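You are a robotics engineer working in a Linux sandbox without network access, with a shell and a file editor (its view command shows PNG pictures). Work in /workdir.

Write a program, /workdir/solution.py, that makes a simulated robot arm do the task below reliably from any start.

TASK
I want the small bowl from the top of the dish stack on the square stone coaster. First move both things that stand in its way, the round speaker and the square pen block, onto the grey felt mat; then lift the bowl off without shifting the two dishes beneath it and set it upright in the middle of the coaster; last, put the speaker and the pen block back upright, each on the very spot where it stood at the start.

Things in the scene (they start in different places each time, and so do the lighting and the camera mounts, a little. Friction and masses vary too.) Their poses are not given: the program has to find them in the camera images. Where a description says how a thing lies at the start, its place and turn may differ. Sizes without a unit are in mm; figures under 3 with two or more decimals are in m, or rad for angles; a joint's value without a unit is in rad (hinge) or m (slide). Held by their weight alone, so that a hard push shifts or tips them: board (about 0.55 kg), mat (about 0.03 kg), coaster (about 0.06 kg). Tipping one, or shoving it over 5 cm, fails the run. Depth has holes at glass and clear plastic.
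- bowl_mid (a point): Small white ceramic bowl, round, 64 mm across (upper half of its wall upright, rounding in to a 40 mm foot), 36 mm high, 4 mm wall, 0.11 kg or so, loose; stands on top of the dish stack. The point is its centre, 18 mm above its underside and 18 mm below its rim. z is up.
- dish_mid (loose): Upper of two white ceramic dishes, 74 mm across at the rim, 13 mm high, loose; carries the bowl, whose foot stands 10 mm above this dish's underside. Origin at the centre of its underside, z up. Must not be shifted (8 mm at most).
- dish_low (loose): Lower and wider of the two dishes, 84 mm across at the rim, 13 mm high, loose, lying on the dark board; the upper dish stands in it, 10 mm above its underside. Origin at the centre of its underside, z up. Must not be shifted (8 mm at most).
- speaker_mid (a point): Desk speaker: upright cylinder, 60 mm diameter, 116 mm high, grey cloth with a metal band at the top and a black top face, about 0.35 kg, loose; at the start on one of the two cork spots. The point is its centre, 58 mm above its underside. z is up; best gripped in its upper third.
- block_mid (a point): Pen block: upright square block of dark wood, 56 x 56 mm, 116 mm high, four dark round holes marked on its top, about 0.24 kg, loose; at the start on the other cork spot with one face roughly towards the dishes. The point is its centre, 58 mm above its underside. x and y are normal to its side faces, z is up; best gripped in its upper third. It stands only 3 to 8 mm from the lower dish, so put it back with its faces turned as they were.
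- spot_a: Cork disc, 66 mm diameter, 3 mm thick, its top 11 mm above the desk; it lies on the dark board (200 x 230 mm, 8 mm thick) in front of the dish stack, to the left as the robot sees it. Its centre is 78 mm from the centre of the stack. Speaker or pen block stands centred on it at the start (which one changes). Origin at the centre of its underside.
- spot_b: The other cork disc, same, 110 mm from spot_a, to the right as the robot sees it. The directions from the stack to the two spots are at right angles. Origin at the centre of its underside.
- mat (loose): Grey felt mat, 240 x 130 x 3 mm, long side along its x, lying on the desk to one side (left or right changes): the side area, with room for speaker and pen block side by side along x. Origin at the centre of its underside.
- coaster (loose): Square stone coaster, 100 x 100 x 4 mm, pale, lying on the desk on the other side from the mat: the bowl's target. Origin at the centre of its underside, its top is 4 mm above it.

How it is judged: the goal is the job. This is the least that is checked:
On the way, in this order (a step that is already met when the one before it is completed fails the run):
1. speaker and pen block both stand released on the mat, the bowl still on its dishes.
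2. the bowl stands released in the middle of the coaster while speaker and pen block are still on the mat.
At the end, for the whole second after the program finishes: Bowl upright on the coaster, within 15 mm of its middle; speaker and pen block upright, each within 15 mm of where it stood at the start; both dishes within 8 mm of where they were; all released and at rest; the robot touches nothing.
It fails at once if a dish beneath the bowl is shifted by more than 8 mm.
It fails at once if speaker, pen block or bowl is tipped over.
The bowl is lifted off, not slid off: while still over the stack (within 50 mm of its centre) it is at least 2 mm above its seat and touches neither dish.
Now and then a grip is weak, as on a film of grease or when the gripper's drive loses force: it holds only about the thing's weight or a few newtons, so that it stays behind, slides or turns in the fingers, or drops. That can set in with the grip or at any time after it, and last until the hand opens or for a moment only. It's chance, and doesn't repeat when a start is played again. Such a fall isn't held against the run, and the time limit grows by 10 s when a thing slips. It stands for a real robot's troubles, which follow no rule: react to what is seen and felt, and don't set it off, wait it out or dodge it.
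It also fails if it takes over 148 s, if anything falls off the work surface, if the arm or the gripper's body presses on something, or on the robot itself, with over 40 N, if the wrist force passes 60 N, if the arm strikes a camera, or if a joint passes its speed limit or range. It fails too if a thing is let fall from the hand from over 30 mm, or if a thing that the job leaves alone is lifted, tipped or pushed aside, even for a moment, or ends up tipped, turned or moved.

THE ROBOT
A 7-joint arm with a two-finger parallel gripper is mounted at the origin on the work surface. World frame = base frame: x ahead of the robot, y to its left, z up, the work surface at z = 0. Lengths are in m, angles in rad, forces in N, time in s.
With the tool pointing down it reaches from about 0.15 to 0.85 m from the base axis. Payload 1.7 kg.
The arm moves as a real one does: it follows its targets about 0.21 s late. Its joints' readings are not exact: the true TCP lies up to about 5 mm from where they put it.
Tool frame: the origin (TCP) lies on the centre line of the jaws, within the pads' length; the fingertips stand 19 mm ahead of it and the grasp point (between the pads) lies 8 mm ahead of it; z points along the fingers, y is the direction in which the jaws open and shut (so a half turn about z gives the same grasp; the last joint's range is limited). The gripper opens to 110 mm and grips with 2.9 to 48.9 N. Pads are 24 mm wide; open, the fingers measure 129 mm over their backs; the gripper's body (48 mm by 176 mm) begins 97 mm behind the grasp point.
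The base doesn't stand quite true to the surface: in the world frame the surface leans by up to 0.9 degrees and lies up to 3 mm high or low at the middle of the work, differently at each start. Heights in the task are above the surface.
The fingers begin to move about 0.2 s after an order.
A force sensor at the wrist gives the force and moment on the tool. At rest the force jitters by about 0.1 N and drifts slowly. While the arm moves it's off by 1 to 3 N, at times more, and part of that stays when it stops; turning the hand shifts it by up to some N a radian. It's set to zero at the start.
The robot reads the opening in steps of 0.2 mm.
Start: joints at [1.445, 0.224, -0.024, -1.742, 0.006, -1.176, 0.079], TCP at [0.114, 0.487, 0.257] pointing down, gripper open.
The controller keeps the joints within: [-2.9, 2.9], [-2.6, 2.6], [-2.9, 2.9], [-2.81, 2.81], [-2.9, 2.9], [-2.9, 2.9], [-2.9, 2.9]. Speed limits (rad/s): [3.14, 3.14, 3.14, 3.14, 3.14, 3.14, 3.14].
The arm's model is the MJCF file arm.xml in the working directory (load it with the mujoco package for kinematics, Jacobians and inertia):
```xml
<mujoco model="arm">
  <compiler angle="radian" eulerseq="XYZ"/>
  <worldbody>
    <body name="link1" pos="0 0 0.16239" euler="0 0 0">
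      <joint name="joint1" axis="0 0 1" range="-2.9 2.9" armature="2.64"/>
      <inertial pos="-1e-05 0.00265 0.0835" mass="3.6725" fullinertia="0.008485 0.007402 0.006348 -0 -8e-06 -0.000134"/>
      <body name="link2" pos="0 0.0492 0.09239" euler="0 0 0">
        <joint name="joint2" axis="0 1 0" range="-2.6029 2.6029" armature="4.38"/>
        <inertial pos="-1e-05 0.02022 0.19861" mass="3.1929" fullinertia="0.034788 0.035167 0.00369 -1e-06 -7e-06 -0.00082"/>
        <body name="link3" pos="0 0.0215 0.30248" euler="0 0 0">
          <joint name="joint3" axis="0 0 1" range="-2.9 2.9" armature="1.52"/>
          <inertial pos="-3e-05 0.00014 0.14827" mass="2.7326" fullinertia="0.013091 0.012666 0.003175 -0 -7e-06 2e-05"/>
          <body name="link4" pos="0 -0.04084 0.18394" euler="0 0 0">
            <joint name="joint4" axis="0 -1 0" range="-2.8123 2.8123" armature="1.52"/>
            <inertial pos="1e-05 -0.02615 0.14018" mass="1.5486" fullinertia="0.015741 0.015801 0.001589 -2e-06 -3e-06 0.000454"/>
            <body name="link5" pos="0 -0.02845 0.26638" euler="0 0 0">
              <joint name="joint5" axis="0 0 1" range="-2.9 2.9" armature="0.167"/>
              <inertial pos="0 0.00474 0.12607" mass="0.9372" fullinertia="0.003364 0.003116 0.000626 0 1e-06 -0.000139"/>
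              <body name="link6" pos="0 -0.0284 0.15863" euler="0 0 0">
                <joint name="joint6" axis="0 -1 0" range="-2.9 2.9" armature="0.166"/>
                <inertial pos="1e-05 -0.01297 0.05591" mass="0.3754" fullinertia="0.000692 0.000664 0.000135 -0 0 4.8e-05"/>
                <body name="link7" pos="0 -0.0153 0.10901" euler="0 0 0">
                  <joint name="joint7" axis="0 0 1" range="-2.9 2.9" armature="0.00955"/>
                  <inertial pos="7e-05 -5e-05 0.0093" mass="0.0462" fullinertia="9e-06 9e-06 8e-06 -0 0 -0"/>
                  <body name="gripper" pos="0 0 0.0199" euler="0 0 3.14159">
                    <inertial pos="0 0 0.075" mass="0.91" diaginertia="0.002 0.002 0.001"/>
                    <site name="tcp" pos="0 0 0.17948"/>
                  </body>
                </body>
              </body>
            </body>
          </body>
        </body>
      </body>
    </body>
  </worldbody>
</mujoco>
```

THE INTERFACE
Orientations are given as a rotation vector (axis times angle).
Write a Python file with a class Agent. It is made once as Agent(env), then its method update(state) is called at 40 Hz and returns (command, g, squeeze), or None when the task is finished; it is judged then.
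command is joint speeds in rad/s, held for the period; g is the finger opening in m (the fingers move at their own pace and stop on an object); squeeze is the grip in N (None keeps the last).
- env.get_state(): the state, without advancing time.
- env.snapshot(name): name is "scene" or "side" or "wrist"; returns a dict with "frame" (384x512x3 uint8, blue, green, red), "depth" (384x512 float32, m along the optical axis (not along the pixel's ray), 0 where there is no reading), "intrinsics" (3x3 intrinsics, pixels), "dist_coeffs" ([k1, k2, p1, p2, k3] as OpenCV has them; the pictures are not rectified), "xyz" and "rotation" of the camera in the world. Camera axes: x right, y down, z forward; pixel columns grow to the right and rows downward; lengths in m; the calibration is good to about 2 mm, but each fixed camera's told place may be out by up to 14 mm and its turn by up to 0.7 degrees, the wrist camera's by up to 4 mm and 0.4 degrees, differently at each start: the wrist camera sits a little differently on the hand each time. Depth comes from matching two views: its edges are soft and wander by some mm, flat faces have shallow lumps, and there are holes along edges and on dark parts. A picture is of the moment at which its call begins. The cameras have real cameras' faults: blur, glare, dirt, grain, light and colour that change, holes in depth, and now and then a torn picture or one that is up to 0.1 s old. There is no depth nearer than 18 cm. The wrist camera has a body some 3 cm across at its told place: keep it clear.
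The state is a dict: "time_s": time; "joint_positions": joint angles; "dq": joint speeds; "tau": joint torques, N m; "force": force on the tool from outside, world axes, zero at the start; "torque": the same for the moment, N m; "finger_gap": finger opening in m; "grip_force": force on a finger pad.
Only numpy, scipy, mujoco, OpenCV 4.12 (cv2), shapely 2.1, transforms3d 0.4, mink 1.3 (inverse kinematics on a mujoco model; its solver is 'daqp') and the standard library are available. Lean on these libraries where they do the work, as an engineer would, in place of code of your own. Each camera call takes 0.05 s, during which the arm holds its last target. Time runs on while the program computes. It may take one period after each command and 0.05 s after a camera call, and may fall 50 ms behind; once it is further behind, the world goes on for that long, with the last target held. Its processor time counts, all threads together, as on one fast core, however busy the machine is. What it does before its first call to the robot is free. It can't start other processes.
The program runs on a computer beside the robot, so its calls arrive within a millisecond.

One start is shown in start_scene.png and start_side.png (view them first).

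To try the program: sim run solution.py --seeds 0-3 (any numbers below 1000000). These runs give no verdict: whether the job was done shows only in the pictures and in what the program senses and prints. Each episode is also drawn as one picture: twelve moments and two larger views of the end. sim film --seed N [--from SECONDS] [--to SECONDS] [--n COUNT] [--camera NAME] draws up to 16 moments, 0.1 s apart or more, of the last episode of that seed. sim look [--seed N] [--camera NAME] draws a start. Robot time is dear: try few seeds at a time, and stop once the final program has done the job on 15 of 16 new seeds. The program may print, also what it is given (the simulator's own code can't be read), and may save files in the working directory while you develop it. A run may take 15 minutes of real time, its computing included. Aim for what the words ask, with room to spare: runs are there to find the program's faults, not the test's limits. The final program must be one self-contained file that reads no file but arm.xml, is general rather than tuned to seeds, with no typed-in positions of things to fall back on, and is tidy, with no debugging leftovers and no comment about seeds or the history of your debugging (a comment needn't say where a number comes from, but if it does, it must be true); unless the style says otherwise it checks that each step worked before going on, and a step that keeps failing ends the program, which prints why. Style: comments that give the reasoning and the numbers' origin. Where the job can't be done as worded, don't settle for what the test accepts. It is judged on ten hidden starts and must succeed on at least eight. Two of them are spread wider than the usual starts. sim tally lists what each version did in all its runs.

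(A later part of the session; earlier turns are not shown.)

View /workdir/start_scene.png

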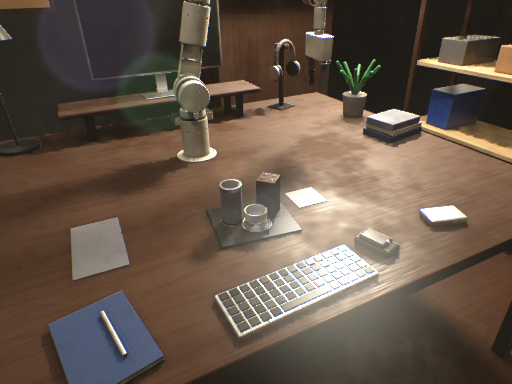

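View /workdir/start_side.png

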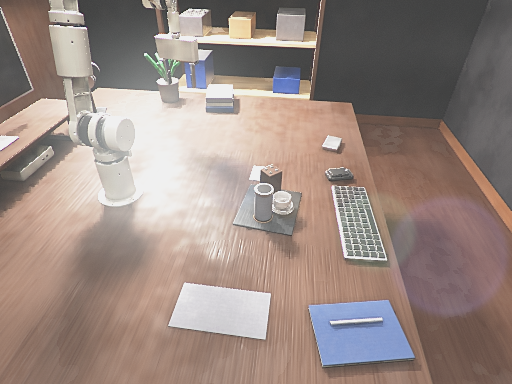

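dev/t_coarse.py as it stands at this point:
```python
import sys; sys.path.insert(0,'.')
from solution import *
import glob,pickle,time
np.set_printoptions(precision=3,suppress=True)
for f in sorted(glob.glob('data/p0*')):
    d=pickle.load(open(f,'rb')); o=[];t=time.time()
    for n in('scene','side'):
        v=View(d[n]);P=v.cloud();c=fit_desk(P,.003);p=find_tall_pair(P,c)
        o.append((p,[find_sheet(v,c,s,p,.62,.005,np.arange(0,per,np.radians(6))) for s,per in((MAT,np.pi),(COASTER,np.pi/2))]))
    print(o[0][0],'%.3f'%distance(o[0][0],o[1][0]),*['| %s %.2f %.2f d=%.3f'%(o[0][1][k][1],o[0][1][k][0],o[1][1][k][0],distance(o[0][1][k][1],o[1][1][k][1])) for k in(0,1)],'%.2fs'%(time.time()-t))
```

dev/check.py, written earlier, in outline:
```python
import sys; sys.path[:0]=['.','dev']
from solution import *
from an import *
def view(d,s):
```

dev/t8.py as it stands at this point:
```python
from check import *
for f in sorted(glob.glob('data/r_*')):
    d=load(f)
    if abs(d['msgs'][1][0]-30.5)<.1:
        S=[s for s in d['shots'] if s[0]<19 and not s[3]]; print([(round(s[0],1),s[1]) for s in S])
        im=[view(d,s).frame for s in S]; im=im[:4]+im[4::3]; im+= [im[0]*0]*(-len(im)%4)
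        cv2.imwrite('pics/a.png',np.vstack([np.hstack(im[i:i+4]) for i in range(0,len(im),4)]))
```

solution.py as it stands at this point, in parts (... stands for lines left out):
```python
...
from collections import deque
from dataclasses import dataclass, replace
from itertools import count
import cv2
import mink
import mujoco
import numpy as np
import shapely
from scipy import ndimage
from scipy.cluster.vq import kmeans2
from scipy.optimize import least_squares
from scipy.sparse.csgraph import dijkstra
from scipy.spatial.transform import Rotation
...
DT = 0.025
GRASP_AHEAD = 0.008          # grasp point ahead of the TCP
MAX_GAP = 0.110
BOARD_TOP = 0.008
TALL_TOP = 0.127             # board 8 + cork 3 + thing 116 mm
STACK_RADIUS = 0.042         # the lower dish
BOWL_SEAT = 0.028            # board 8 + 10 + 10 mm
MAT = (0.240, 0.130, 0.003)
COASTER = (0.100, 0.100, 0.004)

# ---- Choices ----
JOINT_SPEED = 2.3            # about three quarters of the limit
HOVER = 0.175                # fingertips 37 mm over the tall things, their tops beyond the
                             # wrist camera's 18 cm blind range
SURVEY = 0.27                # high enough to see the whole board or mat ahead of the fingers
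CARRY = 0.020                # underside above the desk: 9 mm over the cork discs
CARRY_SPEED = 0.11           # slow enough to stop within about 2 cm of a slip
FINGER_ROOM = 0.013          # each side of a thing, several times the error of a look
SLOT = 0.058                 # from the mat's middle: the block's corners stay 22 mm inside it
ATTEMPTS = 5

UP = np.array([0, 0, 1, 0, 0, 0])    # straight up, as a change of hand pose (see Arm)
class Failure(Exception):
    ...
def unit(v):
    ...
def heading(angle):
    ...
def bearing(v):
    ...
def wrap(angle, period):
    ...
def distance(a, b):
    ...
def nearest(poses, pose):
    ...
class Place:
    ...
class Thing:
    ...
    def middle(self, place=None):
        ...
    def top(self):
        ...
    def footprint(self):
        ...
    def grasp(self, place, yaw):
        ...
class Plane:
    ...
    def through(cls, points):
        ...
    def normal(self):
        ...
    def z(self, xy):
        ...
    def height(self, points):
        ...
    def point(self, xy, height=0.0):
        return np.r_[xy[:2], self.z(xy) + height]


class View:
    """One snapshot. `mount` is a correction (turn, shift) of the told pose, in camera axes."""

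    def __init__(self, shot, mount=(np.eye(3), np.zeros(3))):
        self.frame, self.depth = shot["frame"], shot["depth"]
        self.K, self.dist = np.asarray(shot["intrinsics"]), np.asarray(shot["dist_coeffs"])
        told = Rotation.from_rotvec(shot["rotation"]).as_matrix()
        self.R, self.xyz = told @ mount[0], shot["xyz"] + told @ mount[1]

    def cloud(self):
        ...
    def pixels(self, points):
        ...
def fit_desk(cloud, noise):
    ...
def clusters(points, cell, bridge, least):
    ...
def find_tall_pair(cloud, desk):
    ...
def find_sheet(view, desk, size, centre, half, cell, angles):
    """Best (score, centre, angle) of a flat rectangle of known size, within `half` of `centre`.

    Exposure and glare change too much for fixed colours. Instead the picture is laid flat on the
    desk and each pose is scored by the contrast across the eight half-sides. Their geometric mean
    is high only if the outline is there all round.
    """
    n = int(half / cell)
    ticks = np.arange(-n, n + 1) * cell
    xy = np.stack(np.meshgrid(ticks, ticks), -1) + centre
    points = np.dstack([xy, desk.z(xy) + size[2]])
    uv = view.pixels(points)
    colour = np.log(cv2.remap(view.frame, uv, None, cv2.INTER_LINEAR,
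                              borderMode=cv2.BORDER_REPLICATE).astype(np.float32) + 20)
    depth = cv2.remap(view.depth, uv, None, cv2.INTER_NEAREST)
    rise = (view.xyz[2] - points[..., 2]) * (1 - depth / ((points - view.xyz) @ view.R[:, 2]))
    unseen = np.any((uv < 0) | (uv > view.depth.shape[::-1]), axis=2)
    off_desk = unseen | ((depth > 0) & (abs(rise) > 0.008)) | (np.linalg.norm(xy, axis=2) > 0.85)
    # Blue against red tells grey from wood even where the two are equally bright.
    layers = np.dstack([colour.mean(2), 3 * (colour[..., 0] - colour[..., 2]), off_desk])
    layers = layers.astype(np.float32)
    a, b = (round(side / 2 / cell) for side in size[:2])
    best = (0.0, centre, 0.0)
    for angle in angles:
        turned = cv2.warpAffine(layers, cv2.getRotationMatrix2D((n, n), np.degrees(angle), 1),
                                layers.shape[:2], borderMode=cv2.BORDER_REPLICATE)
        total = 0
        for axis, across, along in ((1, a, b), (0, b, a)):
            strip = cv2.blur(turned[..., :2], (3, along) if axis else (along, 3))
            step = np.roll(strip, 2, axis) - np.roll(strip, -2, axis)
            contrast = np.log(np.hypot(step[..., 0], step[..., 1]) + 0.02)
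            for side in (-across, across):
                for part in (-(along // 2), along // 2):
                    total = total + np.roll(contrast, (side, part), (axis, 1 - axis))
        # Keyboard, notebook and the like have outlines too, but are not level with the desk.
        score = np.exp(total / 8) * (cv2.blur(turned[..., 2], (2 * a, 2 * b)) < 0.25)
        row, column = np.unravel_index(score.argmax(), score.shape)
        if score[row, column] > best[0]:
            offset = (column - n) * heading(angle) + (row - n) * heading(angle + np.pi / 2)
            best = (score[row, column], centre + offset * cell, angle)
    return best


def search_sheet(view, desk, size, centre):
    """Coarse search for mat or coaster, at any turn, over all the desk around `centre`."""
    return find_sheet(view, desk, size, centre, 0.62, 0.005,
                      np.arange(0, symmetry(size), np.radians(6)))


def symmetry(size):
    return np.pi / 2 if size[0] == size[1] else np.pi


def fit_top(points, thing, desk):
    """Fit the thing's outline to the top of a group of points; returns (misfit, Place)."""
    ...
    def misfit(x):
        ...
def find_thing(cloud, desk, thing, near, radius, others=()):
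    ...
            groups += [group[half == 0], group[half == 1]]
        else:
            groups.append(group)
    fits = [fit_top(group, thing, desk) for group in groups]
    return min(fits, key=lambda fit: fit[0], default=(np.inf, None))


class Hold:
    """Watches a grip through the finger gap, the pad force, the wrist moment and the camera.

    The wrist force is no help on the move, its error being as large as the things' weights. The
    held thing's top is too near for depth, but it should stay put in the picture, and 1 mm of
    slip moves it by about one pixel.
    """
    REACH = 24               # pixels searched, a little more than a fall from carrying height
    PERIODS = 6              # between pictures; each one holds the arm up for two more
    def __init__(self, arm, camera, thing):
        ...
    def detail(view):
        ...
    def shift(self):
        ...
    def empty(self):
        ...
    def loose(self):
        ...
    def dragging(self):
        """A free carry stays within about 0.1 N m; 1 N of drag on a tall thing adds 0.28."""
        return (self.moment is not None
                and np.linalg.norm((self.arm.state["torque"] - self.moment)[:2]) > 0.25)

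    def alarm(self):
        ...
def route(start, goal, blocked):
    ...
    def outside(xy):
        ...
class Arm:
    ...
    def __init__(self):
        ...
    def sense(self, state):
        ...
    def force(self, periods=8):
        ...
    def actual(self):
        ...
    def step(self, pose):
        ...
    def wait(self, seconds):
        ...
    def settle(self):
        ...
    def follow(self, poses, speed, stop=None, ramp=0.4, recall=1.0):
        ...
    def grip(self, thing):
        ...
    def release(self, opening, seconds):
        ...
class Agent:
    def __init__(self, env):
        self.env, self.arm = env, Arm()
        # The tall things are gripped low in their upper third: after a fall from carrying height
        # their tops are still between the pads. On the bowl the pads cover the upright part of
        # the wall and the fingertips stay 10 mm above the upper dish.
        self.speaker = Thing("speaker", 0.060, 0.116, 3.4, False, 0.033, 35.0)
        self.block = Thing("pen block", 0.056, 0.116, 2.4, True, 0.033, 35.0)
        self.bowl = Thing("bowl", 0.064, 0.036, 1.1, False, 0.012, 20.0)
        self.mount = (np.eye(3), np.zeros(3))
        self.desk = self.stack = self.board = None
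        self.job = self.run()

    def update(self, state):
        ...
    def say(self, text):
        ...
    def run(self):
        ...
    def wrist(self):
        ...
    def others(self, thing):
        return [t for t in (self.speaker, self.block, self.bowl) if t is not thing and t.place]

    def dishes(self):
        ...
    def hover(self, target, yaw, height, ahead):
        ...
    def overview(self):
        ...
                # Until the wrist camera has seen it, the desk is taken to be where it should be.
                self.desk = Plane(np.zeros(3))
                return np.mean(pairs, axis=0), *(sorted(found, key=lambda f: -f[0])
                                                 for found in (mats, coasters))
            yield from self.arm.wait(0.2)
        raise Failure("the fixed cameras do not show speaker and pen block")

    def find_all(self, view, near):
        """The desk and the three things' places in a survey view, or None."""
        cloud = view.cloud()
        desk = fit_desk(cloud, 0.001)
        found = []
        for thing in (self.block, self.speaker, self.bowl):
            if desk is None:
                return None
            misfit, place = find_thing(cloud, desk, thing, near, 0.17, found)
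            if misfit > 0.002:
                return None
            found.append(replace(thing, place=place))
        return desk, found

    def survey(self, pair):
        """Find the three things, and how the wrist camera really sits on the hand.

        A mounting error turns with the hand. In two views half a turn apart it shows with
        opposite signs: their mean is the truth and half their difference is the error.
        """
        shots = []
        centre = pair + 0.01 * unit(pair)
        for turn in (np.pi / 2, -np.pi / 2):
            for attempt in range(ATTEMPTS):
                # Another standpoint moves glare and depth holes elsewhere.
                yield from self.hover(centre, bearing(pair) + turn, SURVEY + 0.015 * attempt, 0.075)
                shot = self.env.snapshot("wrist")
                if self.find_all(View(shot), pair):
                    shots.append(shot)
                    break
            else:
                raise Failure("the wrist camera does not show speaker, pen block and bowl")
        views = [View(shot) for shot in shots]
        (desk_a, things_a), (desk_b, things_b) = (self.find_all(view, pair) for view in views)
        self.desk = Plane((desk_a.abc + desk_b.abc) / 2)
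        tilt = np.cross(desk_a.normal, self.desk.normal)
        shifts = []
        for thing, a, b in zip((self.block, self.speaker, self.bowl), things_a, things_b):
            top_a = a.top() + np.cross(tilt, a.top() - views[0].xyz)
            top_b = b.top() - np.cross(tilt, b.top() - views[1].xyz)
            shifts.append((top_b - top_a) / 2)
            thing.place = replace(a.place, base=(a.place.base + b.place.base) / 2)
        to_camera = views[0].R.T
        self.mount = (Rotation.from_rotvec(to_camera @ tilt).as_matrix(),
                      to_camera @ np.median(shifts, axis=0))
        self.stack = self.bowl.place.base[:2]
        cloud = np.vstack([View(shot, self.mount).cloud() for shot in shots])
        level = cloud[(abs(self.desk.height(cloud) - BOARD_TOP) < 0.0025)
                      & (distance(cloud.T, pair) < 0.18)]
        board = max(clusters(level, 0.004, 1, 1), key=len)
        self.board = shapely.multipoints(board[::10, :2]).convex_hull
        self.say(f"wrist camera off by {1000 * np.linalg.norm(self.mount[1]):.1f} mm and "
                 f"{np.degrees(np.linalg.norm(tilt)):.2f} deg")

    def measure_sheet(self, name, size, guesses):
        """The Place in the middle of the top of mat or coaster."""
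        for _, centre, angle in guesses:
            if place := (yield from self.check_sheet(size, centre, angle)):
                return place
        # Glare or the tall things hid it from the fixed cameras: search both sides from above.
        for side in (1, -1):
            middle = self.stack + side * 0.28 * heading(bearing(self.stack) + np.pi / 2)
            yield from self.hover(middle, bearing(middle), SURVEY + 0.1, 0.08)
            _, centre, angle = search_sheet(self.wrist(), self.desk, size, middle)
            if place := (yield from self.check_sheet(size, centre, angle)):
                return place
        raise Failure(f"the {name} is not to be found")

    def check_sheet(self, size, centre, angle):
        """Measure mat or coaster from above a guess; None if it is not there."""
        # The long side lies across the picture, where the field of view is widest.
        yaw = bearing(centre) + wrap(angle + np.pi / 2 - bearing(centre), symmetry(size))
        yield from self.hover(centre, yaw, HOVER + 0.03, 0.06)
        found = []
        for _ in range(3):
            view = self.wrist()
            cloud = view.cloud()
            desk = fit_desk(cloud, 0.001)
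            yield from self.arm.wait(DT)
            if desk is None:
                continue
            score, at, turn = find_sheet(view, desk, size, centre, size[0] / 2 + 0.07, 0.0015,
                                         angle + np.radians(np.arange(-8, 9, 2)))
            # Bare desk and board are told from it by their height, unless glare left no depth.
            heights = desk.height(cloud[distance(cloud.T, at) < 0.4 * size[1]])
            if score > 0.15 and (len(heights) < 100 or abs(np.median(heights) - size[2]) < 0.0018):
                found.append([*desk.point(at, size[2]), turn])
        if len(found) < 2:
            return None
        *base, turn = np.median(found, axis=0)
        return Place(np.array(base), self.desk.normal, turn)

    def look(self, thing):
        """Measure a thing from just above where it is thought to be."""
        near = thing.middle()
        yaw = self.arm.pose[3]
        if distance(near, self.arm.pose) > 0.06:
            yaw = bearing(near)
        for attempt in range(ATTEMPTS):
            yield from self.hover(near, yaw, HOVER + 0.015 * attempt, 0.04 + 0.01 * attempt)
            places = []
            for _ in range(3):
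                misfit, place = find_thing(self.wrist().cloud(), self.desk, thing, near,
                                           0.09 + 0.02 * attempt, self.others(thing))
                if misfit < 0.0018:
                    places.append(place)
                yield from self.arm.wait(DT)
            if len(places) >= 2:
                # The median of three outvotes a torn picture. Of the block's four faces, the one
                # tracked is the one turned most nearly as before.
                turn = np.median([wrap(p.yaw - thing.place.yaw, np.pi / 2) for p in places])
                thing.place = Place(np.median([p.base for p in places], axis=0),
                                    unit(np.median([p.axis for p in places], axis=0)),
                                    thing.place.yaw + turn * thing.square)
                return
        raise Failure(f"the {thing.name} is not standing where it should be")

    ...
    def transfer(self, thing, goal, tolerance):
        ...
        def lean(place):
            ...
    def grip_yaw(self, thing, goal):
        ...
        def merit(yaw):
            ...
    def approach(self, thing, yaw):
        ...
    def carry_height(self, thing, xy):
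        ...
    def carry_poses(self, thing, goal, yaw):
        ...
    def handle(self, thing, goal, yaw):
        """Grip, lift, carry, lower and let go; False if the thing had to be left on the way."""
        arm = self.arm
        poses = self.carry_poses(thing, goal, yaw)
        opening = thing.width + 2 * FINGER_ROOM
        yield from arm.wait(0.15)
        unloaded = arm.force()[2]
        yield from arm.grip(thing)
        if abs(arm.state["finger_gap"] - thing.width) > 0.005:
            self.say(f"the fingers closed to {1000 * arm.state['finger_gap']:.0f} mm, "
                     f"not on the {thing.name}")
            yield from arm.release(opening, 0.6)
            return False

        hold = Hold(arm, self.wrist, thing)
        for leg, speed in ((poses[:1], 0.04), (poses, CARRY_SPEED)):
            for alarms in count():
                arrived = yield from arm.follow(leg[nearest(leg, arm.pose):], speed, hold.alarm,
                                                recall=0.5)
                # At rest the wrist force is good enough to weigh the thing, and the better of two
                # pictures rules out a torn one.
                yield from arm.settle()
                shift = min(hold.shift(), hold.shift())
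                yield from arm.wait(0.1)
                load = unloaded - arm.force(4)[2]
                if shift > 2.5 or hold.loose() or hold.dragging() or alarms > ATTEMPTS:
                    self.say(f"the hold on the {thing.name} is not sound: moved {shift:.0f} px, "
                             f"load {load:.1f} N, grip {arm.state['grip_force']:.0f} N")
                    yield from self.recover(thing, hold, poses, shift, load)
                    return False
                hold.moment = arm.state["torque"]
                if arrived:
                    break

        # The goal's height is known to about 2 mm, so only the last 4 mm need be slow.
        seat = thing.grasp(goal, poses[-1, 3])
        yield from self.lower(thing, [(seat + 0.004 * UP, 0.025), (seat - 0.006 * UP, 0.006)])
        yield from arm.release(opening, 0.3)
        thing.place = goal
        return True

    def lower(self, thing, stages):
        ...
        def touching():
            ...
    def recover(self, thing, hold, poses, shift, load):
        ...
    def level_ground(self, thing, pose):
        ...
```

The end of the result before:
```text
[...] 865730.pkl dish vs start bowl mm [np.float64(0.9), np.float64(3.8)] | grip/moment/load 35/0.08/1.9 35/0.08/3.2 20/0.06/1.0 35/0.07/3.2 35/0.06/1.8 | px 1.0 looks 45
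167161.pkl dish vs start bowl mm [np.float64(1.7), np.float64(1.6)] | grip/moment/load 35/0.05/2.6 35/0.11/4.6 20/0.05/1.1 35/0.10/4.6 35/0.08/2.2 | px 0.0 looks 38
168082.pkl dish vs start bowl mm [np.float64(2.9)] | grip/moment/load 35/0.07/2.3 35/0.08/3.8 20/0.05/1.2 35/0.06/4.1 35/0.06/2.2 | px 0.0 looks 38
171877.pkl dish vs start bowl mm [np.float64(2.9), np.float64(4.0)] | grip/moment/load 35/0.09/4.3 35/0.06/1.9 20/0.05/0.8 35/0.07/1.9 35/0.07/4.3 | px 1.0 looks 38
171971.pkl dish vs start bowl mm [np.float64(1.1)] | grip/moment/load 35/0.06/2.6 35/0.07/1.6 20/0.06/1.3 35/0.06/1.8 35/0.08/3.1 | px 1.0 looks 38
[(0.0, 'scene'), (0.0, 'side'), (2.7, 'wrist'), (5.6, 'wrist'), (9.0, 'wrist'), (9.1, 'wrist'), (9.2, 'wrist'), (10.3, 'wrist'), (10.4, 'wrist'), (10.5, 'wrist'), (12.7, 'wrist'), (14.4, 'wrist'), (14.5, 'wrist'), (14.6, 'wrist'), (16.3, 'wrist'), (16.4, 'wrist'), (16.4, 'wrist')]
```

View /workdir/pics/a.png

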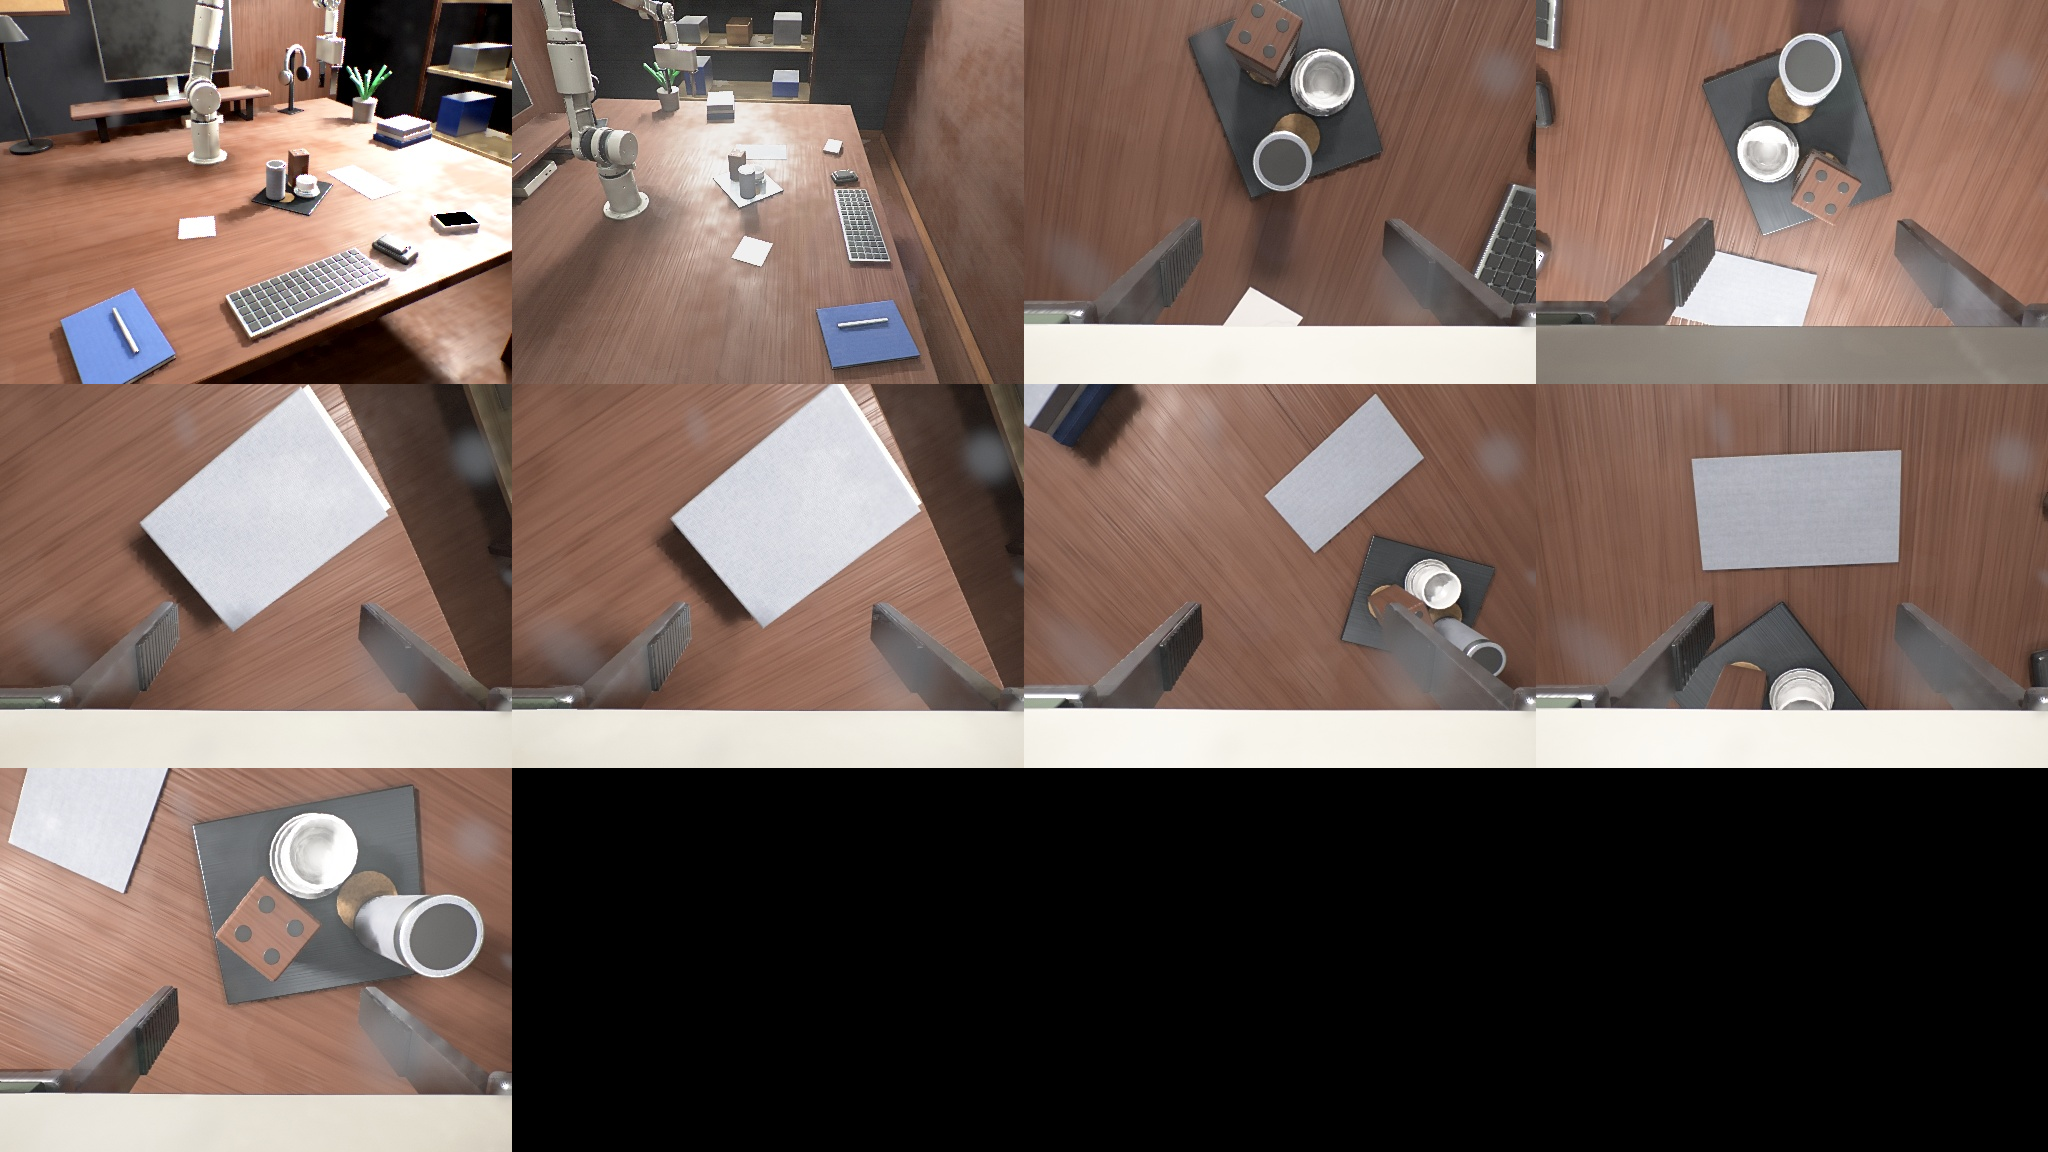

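```bash
cd /workdir; python - <<'E'
s=open('solution.py').read()
def rep(a,b):
    global s
    assert s.count(a)==1,(s.count(a),a)
    s=s.replace(a,b)
rep("""    off_desk = unseen | ((depth > 0) & (abs(rise) > 0.008)) | (np.linalg.norm(xy, axis=2) > 0.85)
""","""    beyond = (np.linalg.norm(xy, axis=2) > 0.8) | (np.linalg.norm(xy - centre, axis=2) > half - cell)
    off_desk = unseen | beyond | ((depth > 0) & (abs(rise) > 0.008))
""")
rep("0.015 * attempt, 0.075)","0.015 * attempt, 0.06)")
rep("SURVEY = 0.27 ","SURVEY = 0.28 ")
rep("""                if shift > 2.5 or hold.loose() or hold.dragging() or alarms > ATTEMPTS:
""","""                left_behind = arrived and hold.moment is None and load < 0.3 * thing.weight
                if (shift > 2.5 or left_behind or hold.loose() or hold.dragging()
                        or alarms > ATTEMPTS):
""")
open('solution.py','w').write(s)
E
python dev/t_coarse.py | cut -c1-120
cat > dev/inject.py <<'E'

_B=Agent
class Agent(_B):
    def __init__(s,env):
        super().__init__(env); s.k=-1; s.t0=None; s.plan=None; s.fault=None; s.seen=None
    def transfer(s,thing,goal,tol):
        s.k+=1; s.fault=s.plan.get(s.k); s.t0=None
        yield from super().transfer(thing,goal,tol)
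        if thing is s.bowl:
            yield from s.hover(s.stack,bearing(s.stack),HOVER,.065)
            P=s.wrist().cloud(); P=P[(distance(P.T,s.stack)<.055)&(abs(s.desk.height(P)-.031)<.005)]
            m,p=fit_top(P,Thing('d',.074,.013,0,False,0,0),s.desk); s.say('DEV dish %.1f mm from first bowl centre (misfit %.1f)'%(1e3*distance(p.base,s.stack),1e3*m))
    def update(s,st):
        if s.plan is None:
            i=0
            while True:
                try: os.mkdir('data/lock%d'%i); break
                except FileExistsError: i+=1
            s.plan=PLANS[i%len(PLANS)]; print('PLAN',s.plan)
        on=False
        if s.fault and s.arm.gap==0:
            if s.t0 is None: s.t0=st['time_s']
            t=st['time_s']-s.t0; kind,at,dur=s.fault
            if t<.5: s.seen=(st['finger_gap'],s.arm.squeeze)
            on=at<=t<at+dur
            if t>=.5 and kind!='drive' and abs(st['finger_gap']-s.seen[0])<.003:
                st=dict(st,finger_gap=s.seen[0],grip_force=s.seen[1])
        elif s.t0 is not None: s.fault=None
        r=super().update(st)
        if r is not None and on and r[1]==0:
            r=(r[0],s.seen[0]+.0012,r[2]) if kind=='free' else (r[0],0.,2.9)
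        return r
E
cat > dev/inj.sh <<'E'
cd /workdir; rm -rf data/lock*; (cat solution.py dev/hook.py; echo "PLANS=$2"; cat dev/inject.py) > dev/inj_run.py; sim run dev/inj_run.py --seeds $1
E
mv data/r_* data/old; bash dev/inj.sh 13-16 "[{0:('free',.5,99),1:('free',3.5,99),2:('free',3.7,99)},{0:('free',2.6,99),2:('free',.5,99),3:('weak',2.5,99)},{1:('free',3,.15),3:('free',3.2,99),2:('drive',2.2,99)},{0:('drive',2.5,99),3:('free',4.5,99),4:('free',3.5,99)}]"
```

```text
[ 0.614 -0.033] 0.012 | [ 0.483 -0.231] 1.53 0.81 d=0.019 | [0.564 0.394] 1.42 0.50 d=0.493 1.04s
[ 0.543 -0.074] 0.010 | [ 0.542 -0.365] 1.15 0.99 d=0.004 | [0.518 0.256] 0.84 1.35 d=0.002 0.92s
[ 0.57  -0.103] 0.009 | [0.496 0.225] 1.31 0.47 d=0.016 | [ 0.515 -0.395] 1.61 1.12 d=0.009 0.96s
[0.434 0.048] 0.009 | [ 0.479 -0.284] 1.44 0.80 d=0.003 | [0.452 0.347] 0.88 0.50 d=0.005 0.89s
[ 0.56  -0.072] 0.014 | [ 0.435 -0.387] 1.39 0.88 d=0.006 | [0.458 0.226] 1.19 0.73 d=0.004 0.91s
[0.472 0.055] 0.016 | [ 0.524 -0.307] 1.54 0.94 d=0.013 | [0.607 0.295] 1.46 0.66 d=0.017 0.81s
[ 0.463 -0.015] 0.012 | [ 0.513 -0.405] 1.57 1.03 d=0.008 | [0.517 0.215] 1.13 0.27 d=0.577 0.88s
[ 0.632 -0.123] 0.010 | [ 0.697 -0.267] 0.54 1.08 d=0.545 | [ 0.592 -0.338] 1.40 1.10 d=0.012 0.88s
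[ 0.625 -0.061] 0.007 | [ 0.382 -0.338] 1.60 1.03 d=0.003 | [0.465 0.294] 1.51 0.99 d=0.009 1.01s
[0.432 0.132] 0.020 | [0.5   0.223] 0.44 0.26 d=0.190 | [ 0.5   -0.195] 1.44 0.88 d=0.015 0.91s
[0.613 0.054] 0.021 | [ 0.507 -0.292] 1.48 0.45 d=0.010 | [0.476 0.33 ] 0.93 0.41 d=0.018 0.92s
[ 0.477 -0.055] 0.008 | [ 0.388 -0.356] 1.49 0.90 d=0.010 | [0.43  0.245] 1.42 0.74 d=0.020 0.89s
[0.448 0.066] 0.024 | [0.598 0.326] 1.35 0.94 d=0.019 | [ 0.522 -0.286] 1.23 1.10 d=0.010 0.91s
[0.587 0.027] 0.016 | [ 0.512 -0.321] 1.63 1.08 d=0.006 | [0.603 0.286] 1.47 0.50 d=0.350 0.92s
[0.516 0.026] 0.013 | [ 0.425 -0.266] 1.51 1.19 d=0.005 | [0.428 0.354] 1.35 0.87 d=0.007 1.11s
[0.454 0.04 ] 0.024 | [0.607 0.358] 1.12 1.19 d=0.019 | [ 0.625 -0.289] 1.25 1.22 d=0.018 1.00s
[ 0.52  -0.028] 0.014 | [0.52  0.359] 1.33 0.74 d=0.013 | [ 0.526 -0.228] 1.46 0.81 d=0.015 1.02s
[ 0.595 -0.053] 0.022 | [0.54  0.217] 0.54 0.67 d=0.009 | [ 0.55  -0.403] 1.44 0.87 d=0.012 1.06s
[0.443 0.075] 0.021 | [ 0.558 -0.26 ] 1.48 0.82 d=0.009 | [0.523 0.358] 1.41 0.64 d=0.018 1.05s
[ 0.526 -0.07 ] 0.011 | [0.571 0.295] 1.07 0.60 d=0.022 | [ 0.586 -0.318] 1.43 0.76 d=0.020 0.96s
[ 0.576 -0.024] 0.013 | [0.526 0.261] 0.48 0.62 d=0.004 | [ 0.503 -0.351] 0.92 0.61 d=0.006 1.06s
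[ 0.595 -0.068] 0.009 | [ 0.443 -0.294] 1.51 0.73 d=0.005 | [0.501 0.335] 1.27 0.36 d=0.492 0.94s
[0.47  0.009] 0.012 | [ 0.51  -0.186] 0.44 1.16 d=0.542 | [ 0.509 -0.256] 1.48 0.96 d=0.014 0.93s
[ 0.613 -0.   ] 0.025 | [0.358 0.44 ] 1.04 0.52 d=0.022 | [ 0.43  -0.175] 1.59 0.48 d=0.246 0.97s
[ 0.609 -0.052] 0.024 | [0.429 0.398] 1.03 0.58 d=0.013 | [ 0.406 -0.212] 1.47 0.75 d=0.015 0.98s
[0.554 0.004] 0.003 | [ 0.38  -0.219] 1.25 1.32 d=0.017 | [0.41  0.422] 1.03 1.29 d=0.014 0.89s
seed 13: ran (134.02 s, 0.72 s of it while the program computed)
  peaks (forces smoothed over 0.04 s; joint_speed as a share of its limit): {'wrist_N': 6.83, 'joint_speed': 0.61}
  printed:
    PLAN {1: ('free', 3, 0.15), 3: ('free', 3.2, 99), 2: ('drive', 2.2, 99)}
       6.1 s  wrist camera off by 0.5 mm and 0.30 deg
      24.4 s  speaker stands 0.5 mm and 0.0 deg from its goal, leaning 0.0 deg (goal 0.0)
      34.1 s  the hold on the pen block is not sound: moved inf px, load 2.1 N, grip 35 N
      37.8 s  pen block stands 405.8 mm and 1.1 deg from its goal, leaning 0.0 deg (goal 0.0)
      54.0 s  pen block stands 1.1 mm and 1.2 deg from its goal, leaning 0.0 deg (goal 0.0)
      65.0 s  the hold on the bowl is not sound: moved 0 px, load 1.1 N, grip 3 N
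      70.9 s  bowl stands 287.7 mm and 0.0 deg from its goal, leaning 0.0 deg (goal 0.0)
      85.9 s  bowl stands 0.6 mm and 0.0 deg from its goal, leaning 0.0 deg (goal 0.0)
      87.5 s  DEV dish 2.3 mm from first bowl centre (misfit 0.9)
      97.0 s  the hold on the pen block is not sound: moved inf px, load 0.7 N, grip 35 N
     100.2 s  pen block stands 345.3 mm and 0.4 deg from its goal, leaning 3.4 deg (goal 0.0)
     115.8 s  pen block stands 0.7 mm and 0.6 deg from its goal, leaning 0.0 deg (goal 0.0)
     132.4 s  speaker stands 0.5 mm and 0.0 deg from its goal, leaning 0.0 deg (goal 0.0)
     132.4 s  done
    data/r_1799218654364.pkl
seed 14: ran (130.74 s, 0.64 s of it while the program computed)
  peaks (forces smoothed over 0.04 s; joint_speed as a share of its limit): {'wrist_N': 6.04, 'joint_speed': 0.61}
  printed:
    PLAN {0: ('drive', 2.5, 99), 3: ('free', 4.5, 99), 4: ('free', 3.5, 99)}
       6.1 s  wrist camera off by 1.8 mm and 0.25 deg
      17.5 s  the hold on the pen block is not sound: moved 0 px, load 3.2 N, grip 3 N
      22.0 s  pen block stands 311.8 mm and 0.4 deg from its goal, leaning 0.0 deg (goal 0.0)
      36.0 s  pen block stands 0.4 mm and 0.3 deg from its goal, leaning 0.0 deg (goal 0.0)
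      54.7 s  speaker stands 0.8 mm and 0.0 deg from its goal, leaning 0.0 deg (goal 0.0)
      73.3 s  bowl stands 0.2 mm and 0.0 deg from its goal, leaning 0.0 deg (goal 0.0)
      74.8 s  DEV dish 2.0 mm from first bowl centre (misfit 0.6)
      85.7 s  the hold on the speaker is not sound: moved inf px, load 0.1 N, grip 35 N
      88.9 s  speaker stands 243.2 mm and 0.0 deg from its goal, leaning 0.0 deg (goal 0.0)
     102.9 s  speaker stands 0.3 mm and 0.0 deg from its goal, leaning 0.0 deg (goal 0.0)
     112.9 s  the hold on the pen block is not sound: moved inf px, load 0.5 N, grip 35 N
     116.1 s  pen block stands 208.5 mm and 0.4 deg from its goal, leaning 0.0 deg (goal 0.0)
     129.2 s  pen block stands 0.6 mm and 0.2 deg from its goal, leaning 0.0 deg (goal 0.0)
     129.2 s  done
    data/r_1799218668231.pkl
seed 15: ran (116.37 s, 0.57 s of it while the program computed)
  peaks (forces smoothed over 0.04 s; joint_speed as a share of its limit): {'wrist_N': 5.72, 'joint_speed': 0.61}
  printed:
    PLAN {0: ('free', 2.6, 99), 2: ('free', 0.5, 99), 3: ('weak', 2.5, 99)}
       5.8 s  wrist camera off by 4.5 mm and 0.37 deg
      16.8 s  the hold on the pen block is not sound: moved 9 px, load 0.6 N, grip 35 N
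      20.0 s  pen block stands 183.1 mm and 1.4 deg from its goal, leaning 11.8 deg (goal 0.0)
      33.6 s  pen block stands 0.7 mm and 0.1 deg from its goal, leaning 0.0 deg (goal 0.0)
      50.9 s  speaker stands 1.3 mm and 0.0 deg from its goal, leaning 0.0 deg (goal 0.0)
      60.9 s  the hold on the bowl is not sound: moved inf px, load 0.2 N, grip 20 N
      64.3 s  bowl stands 367.3 mm and 0.0 deg from its goal, leaning 0.0 deg (goal 0.0)
      80.0 s  bowl stands 0.9 mm and 0.0 deg from its goal, leaning 0.0 deg (goal 0.0)
      81.8 s  DEV dish 3.5 mm from first bowl centre (misfit 0.5)
      98.9 s  speaker stands 0.4 mm and 0.0 deg from its goal, leaning 0.0 deg (goal 0.0)
     114.8 s  pen block stands 0.5 mm and 0.1 deg from its goal, leaning 0.0 deg (goal 0.0)
     114.8 s  done
    data/r_1799218599710.pkl
seed 16: ran (133.37 s, 0.55 s of it while the program computed)
  peaks (forces smoothed over 0.04 s; joint_speed as a share of its limit): {'wrist_N': 6.99, 'joint_speed': 0.62}
  printed:
    PLAN {0: ('free', 0.5, 99), 1: ('free', 3.5, 99), 2: ('free', 3.7, 99)}
       5.8 s  wrist camera off by 2.2 mm and 0.07 deg
      16.2 s  the hold on the pen block is not sound: moved 7 px, load 0.3 N, grip 35 N
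      19.4 s  pen block stands 343.5 mm and 0.1 deg from its goal, leaning 0.0 deg (goal 0.0)
      34.2 s  pen block stands 0.9 mm and 0.6 deg from its goal, leaning 0.0 deg (goal 0.0)
      44.0 s  the hold on the speaker is not sound: moved inf px, load -0.5 N, grip 35 N
      47.1 s  speaker stands 327.6 mm and 0.0 deg from its goal, leaning 2.8 deg (goal 0.0)
      62.0 s  speaker stands 0.7 mm and 0.0 deg from its goal, leaning 0.0 deg (goal 0.0)
      75.5 s  the hold on the bowl is not sound: moved inf px, load 0.4 N, grip 20 N
      79.7 s  bowl stands 219.3 mm and 0.0 deg from its goal, leaning 0.0 deg (goal 0.0)
      94.5 s  bowl stands 0.4 mm and 0.0 deg from its goal, leaning 0.0 deg (goal 0.0)
      96.4 s  DEV dish 2.5 mm from first bowl centre (misfit 0.5)
     114.5 s  speaker stands 0.3 mm and 0.0 deg from its goal, leaning 0.0 deg (goal 0.0)
     131.8 s  pen block stands 0.5 mm and 0.3 deg from its goal, leaning 0.0 deg (goal 0.0)
     131.8 s  done
    data/r_1799218663268.pkl
seed 13 drawn, picture: /workdir/pics/film_47_13.png
seed 14 drawn, picture: /workdir/pics/film_47_14.png
seed 15 drawn, picture: /workdir/pics/film_47_15.png
seed 16 drawn, picture: /workdir/pics/film_47_16.png
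4 run
```

```bash
cd /workdir; python - <<'E'
s=open('solution.py').read()
def rep(a,b):
    global s
    assert s.count(a)==1,(s.count(a),a)
    s=s.replace(a,b)
def between(a,b,new):
    global s
    i=s.index(a); j=s.index(b,i) if b else len(s); s=s[:i]+new+s[j:]
between("            # Bare desk and board are told","                found.append([*desk.point(at","            if score > 0.15 and steps_down(cloud, desk, size, at, turn):\n")
rep('''def symmetry(size):''','''def steps_down(cloud, desk, size, centre, angle):
    """Whether the depth bears out a sheet: its thickness just inside each side, but not outside.

    This rejects an outline that only partly fits. Patches that have no depth count for nothing.
    """
    for side in range(4):
        outward, reach = heading(angle + side * np.pi / 2), size[side % 2] / 2
        inside, outside = (
            desk.height(cloud[distance(cloud.T, centre + outward * (reach + beyond)) < 0.007])
            - size[2] for beyond in (-0.013, 0.013))
        if len(inside) > 20 and abs(np.median(inside)) > 0.002:
            return False
        if len(outside) > 20 and np.mean(abs(outside) < 0.001) > 0.6:
            return False
    return True


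def symmetry(size):''')
rep("""    beyond = (np.linalg.norm(xy, axis=2) > 0.8) | (np.linalg.norm(xy - centre, axis=2) > half - cell)
    off_desk = unseen | beyond | ((depth > 0) & (abs(rise) > 0.008))
""","""    too_far = np.linalg.norm(xy, axis=2) > 0.8
    margin = np.linalg.norm(xy - centre, axis=2) > half - cell
    off_desk = unseen | too_far | margin | ((depth > 0) & (abs(rise) > 0.008))
""")
between("    def find_all(","    def measure_sheet(",'''    def survey_view(self, pair, yaw):
        """A snapshot of the whole board, with the desk and the three things as it shows them."""
        for attempt in range(ATTEMPTS):
            # Another standpoint moves glare and depth holes elsewhere.
            yield from self.hover(pair + 0.01 * unit(pair), yaw, SURVEY + 0.015 * attempt, 0.06)
            shot = self.env.snapshot("wrist")
            cloud = View(shot).cloud()
            desk = fit_desk(cloud, 0.001)
            if desk is None:
                continue
            found = []
            for thing in self.things:
                misfit, place = find_thing(cloud, desk, thing, pair, 0.17, found)
                if misfit < allowed_misfit(attempt):
                    found.append(replace(thing, place=place))
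            if len(found) == len(self.things):
                return shot, desk, found
        raise Failure("the wrist camera does not show speaker, pen block and bowl")

    def survey(self, pair):
        """Find the three things, the board, and how the wrist camera really sits on the hand.

        A mounting error turns with the hand. In two views half a turn apart it shows with
        opposite signs: their mean is the truth and half their difference is the error.
        """
        for _ in range(ATTEMPTS):
            shot_a, desk_a, things_a = yield from self.survey_view(pair, bearing(pair) + np.pi / 2)
            shot_b, desk_b, things_b = yield from self.survey_view(pair, bearing(pair) - np.pi / 2)
            self.desk = Plane((desk_a.abc + desk_b.abc) / 2)
            tilt = np.cross(desk_a.normal, self.desk.normal)
            shifts = []
            for thing, a, b in zip(self.things, things_a, things_b):
                top_a = a.top() + np.cross(tilt, a.top() - shot_a["xyz"])
                top_b = b.top() - np.cross(tilt, b.top() - shot_b["xyz"])
                shifts.append((top_b - top_a) / 2)
                thing.place = replace(a.place, base=(a.place.base + b.place.base) / 2)
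            # More than twice the stated mounting error means that a picture was misread.
            if np.linalg.norm(shifts, axis=1).max() < 0.008 and np.linalg.norm(tilt) < 0.014:
                break
        else:
            raise Failure("the two views of the board do not agree")
        to_camera = View(shot_a).R.T
        self.mount = (Rotation.from_rotvec(to_camera @ tilt).as_matrix(),
                      to_camera @ np.median(shifts, axis=0))
        self.say(f"wrist camera off by {1000 * np.linalg.norm(self.mount[1]):.1f} mm and "
                 f"{np.degrees(np.linalg.norm(tilt)):.2f} deg")

        self.stack = self.bowl.place.base[:2]
        cloud = np.vstack([View(shot, self.mount).cloud() for shot in (shot_a, shot_b)])
        level = cloud[(abs(self.desk.height(cloud) - BOARD_TOP) < 0.0025)
                      & (distance(cloud.T, pair) < 0.18)]
        board = max(clusters(level, 0.004, 1, 1), key=len, default=None)
        if board is None:
            raise Failure("the wrist camera does not show the board")
        self.board = shapely.multipoints(board[::10, :2]).convex_hull

''')
rep("if misfit < 0.0018:","if misfit < allowed_misfit(attempt):")
rep('''class Hold:''','''def allowed_misfit(attempt):
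    """A clean outline fits to about 1 mm; one that keeps showing holes must do with less."""
    return 0.0018 + 0.0004 * attempt


class Hold:''')
rep('''        self.mount = (np.eye(3), np.zeros(3))
''','''        # In the order in which they are told apart: each one found is masked out for the next.
        self.things = (self.block, self.speaker, self.bowl)
        self.mount = TRUE_MOUNT
''')
rep("mount=(np.eye(3), np.zeros(3))","mount=TRUE_MOUNT")
rep("(see Arm)\n","(see Arm)\nTRUE_MOUNT = (np.eye(3), np.zeros(3))    # no correction to a camera's told pose\n")
s=s.replace("TRUE_MOUNT","AS_TOLD")
rep("for t in (self.speaker, self.block, self.bowl) if","for t in self.things if")
rep(" if t is not thing and t.place]"," if t is not thing]")
rep("1 N of drag on a tall thing adds 0.28.","1 N at a tall thing's foot adds about 0.25.")
open('solution.py','w').write(s)
E
cat > dev/t_route.py <<'E'
import sys; sys.path[:0]=['.']
from solution import *
rng=np.random.default_rng(0); A=Agent(None); A.desk=Plane(np.zeros(3)); Z=np.array([0,0,1.]); worst=[]; 
for n in range(500):
    st=np.array([rng.uniform(.42,.72),rng.uniform(-.18,.18)]); b=rng.uniform(-1,1); sg=rng.choice([-1,1]); side=rng.choice([-1,1])
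    pb=st-.078*heading(b+sg*np.pi/4); ps=st-.078*heading(b-sg*np.pi/4)+rng.uniform(0,.06)*heading(rng.uniform(0,7))
    A.block.place=Place(np.r_[pb,.011],Z,b+sg*np.pi/4+rng.uniform(-.15,.15)); A.speaker.place=Place(np.r_[ps,.011],Z); A.bowl.place=Place(np.r_[st,.028],Z); A.stack=st
    if min(A.speaker.footprint().distance(o) for o in(A.block.footprint(),A.dishes()))<.004: continue
    m=np.array([rng.uniform(.33,.65),st[1]+side*rng.uniform(.21,.42),.003]); al=SLOT*np.r_[heading(rng.uniform(-.4,.4)),0]
    tall=sorted((A.speaker,A.block),key=lambda t:distance(t.place.base,m)); homes=[t.place for t in tall]
    for t,g in [(tall[0],Place(m+al,Z,tall[0].place.yaw)),(tall[1],Place(m-al,Z,tall[1].place.yaw)),(tall[1],homes[1]),(tall[0],homes[0])]:
        y=A.grip_yaw(t,g); P=A.carry_poses(t,g,y); ob=shapely.union_all([o.footprint() for o in tall if o is not t]+[A.dishes()]); ot=[o for o in tall if o is not t][0].footprint()
        d=[replace(t,place=Place(p[:3],Z,t.place.yaw)).footprint().distance(ob) for p in P]
        def fing(p,w): 
            return min(shapely.Polygon([p[:2]+a*heading(p[3])+s*c*heading(p[3]+np.pi/2) for a,c in((-.012,w),(.012,w),(.012,w+.012),(-.012,w+.012))]).distance(ot) for s in(1,-1))
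        worst.append((min(d)-min(d[0],d[-1],.012),min(fing(p,t.width/2) for p in P),min(fing(p,t.width/2+FINGER_ROOM) for p in P[[0,-1]]),max(abs(P[:,3]-np.arctan2(P[:,1],P[:,0]))),np.hypot(*P[:,:2].T).min())); t.place=g
w=np.array(worst); print(len(w),'\nloss of clearance, fingers en route, fingers open, j7, min r'); print(np.percentile(w,[0,.5,2,50,100],axis=0).round(4))
E
python dev/t_route.py
cat > dev/t_dish.py <<'E'
from check import *
out=[]
for f in sorted(glob.glob('data/r_*')):
    d=load(f); desk=Plane(d['desk']); W=[s for s in d['shots'] if s[1]=='wrist' and not s[3]]
    td=[t for t,m in d['msgs'] if 'DEV' in m][0]; after=[s for s in W if s[0]<=td][-1]
    tb=[l[0]['time_s'] for l in d['log'] if l[3]==20][0]; before=[s for s in W if s[0]<tb][-1]
    va,vb=view(d,after),view(d,before); P=va.cloud(); c=np.median(P[(abs(desk.height(P)-.03)<.003)&(distance(P.T,va.xyz)<.07)],0)[:2]
    r=[]
    for v in(vb,va):
        t=np.arange(-200,200)*.0003; xy=np.stack(np.meshgrid(t,t),-1)+c
        im=cv2.remap(v.frame,v.pixels(np.dstack([xy,desk.z(xy)+.021])),None,cv2.INTER_CUBIC)
        for k in range(0,400,33): cv2.line(im,(k,0),(k,400),(0,0,255),1); cv2.line(im,(0,k),(400,k),(0,0,255),1)
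        r.append(im)
    out.append(np.vstack(r))
cv2.imwrite('pics/a.png',np.hstack(out))
E
python dev/t_dish.py
```

View /workdir/pics/a.png

```text
1200 
loss of clearance, fingers en route, fingers open, j7, min r
[[0.0000e+00 5.0000e-04 0.0000e+00 1.7530e-01 2.2810e-01]
 [0.0000e+00 1.1500e-02 1.4000e-03 2.2550e-01 3.0950e-01]
 [0.0000e+00 2.0800e-02 1.6000e-02 2.9840e-01 3.2390e-01]
 [0.0000e+00 5.5100e-02 5.3200e-02 8.9610e-01 4.7050e-01]
 [5.5100e-02 1.0420e-01 1.0490e-01 2.5119e+00 7.7570e-01]]
```

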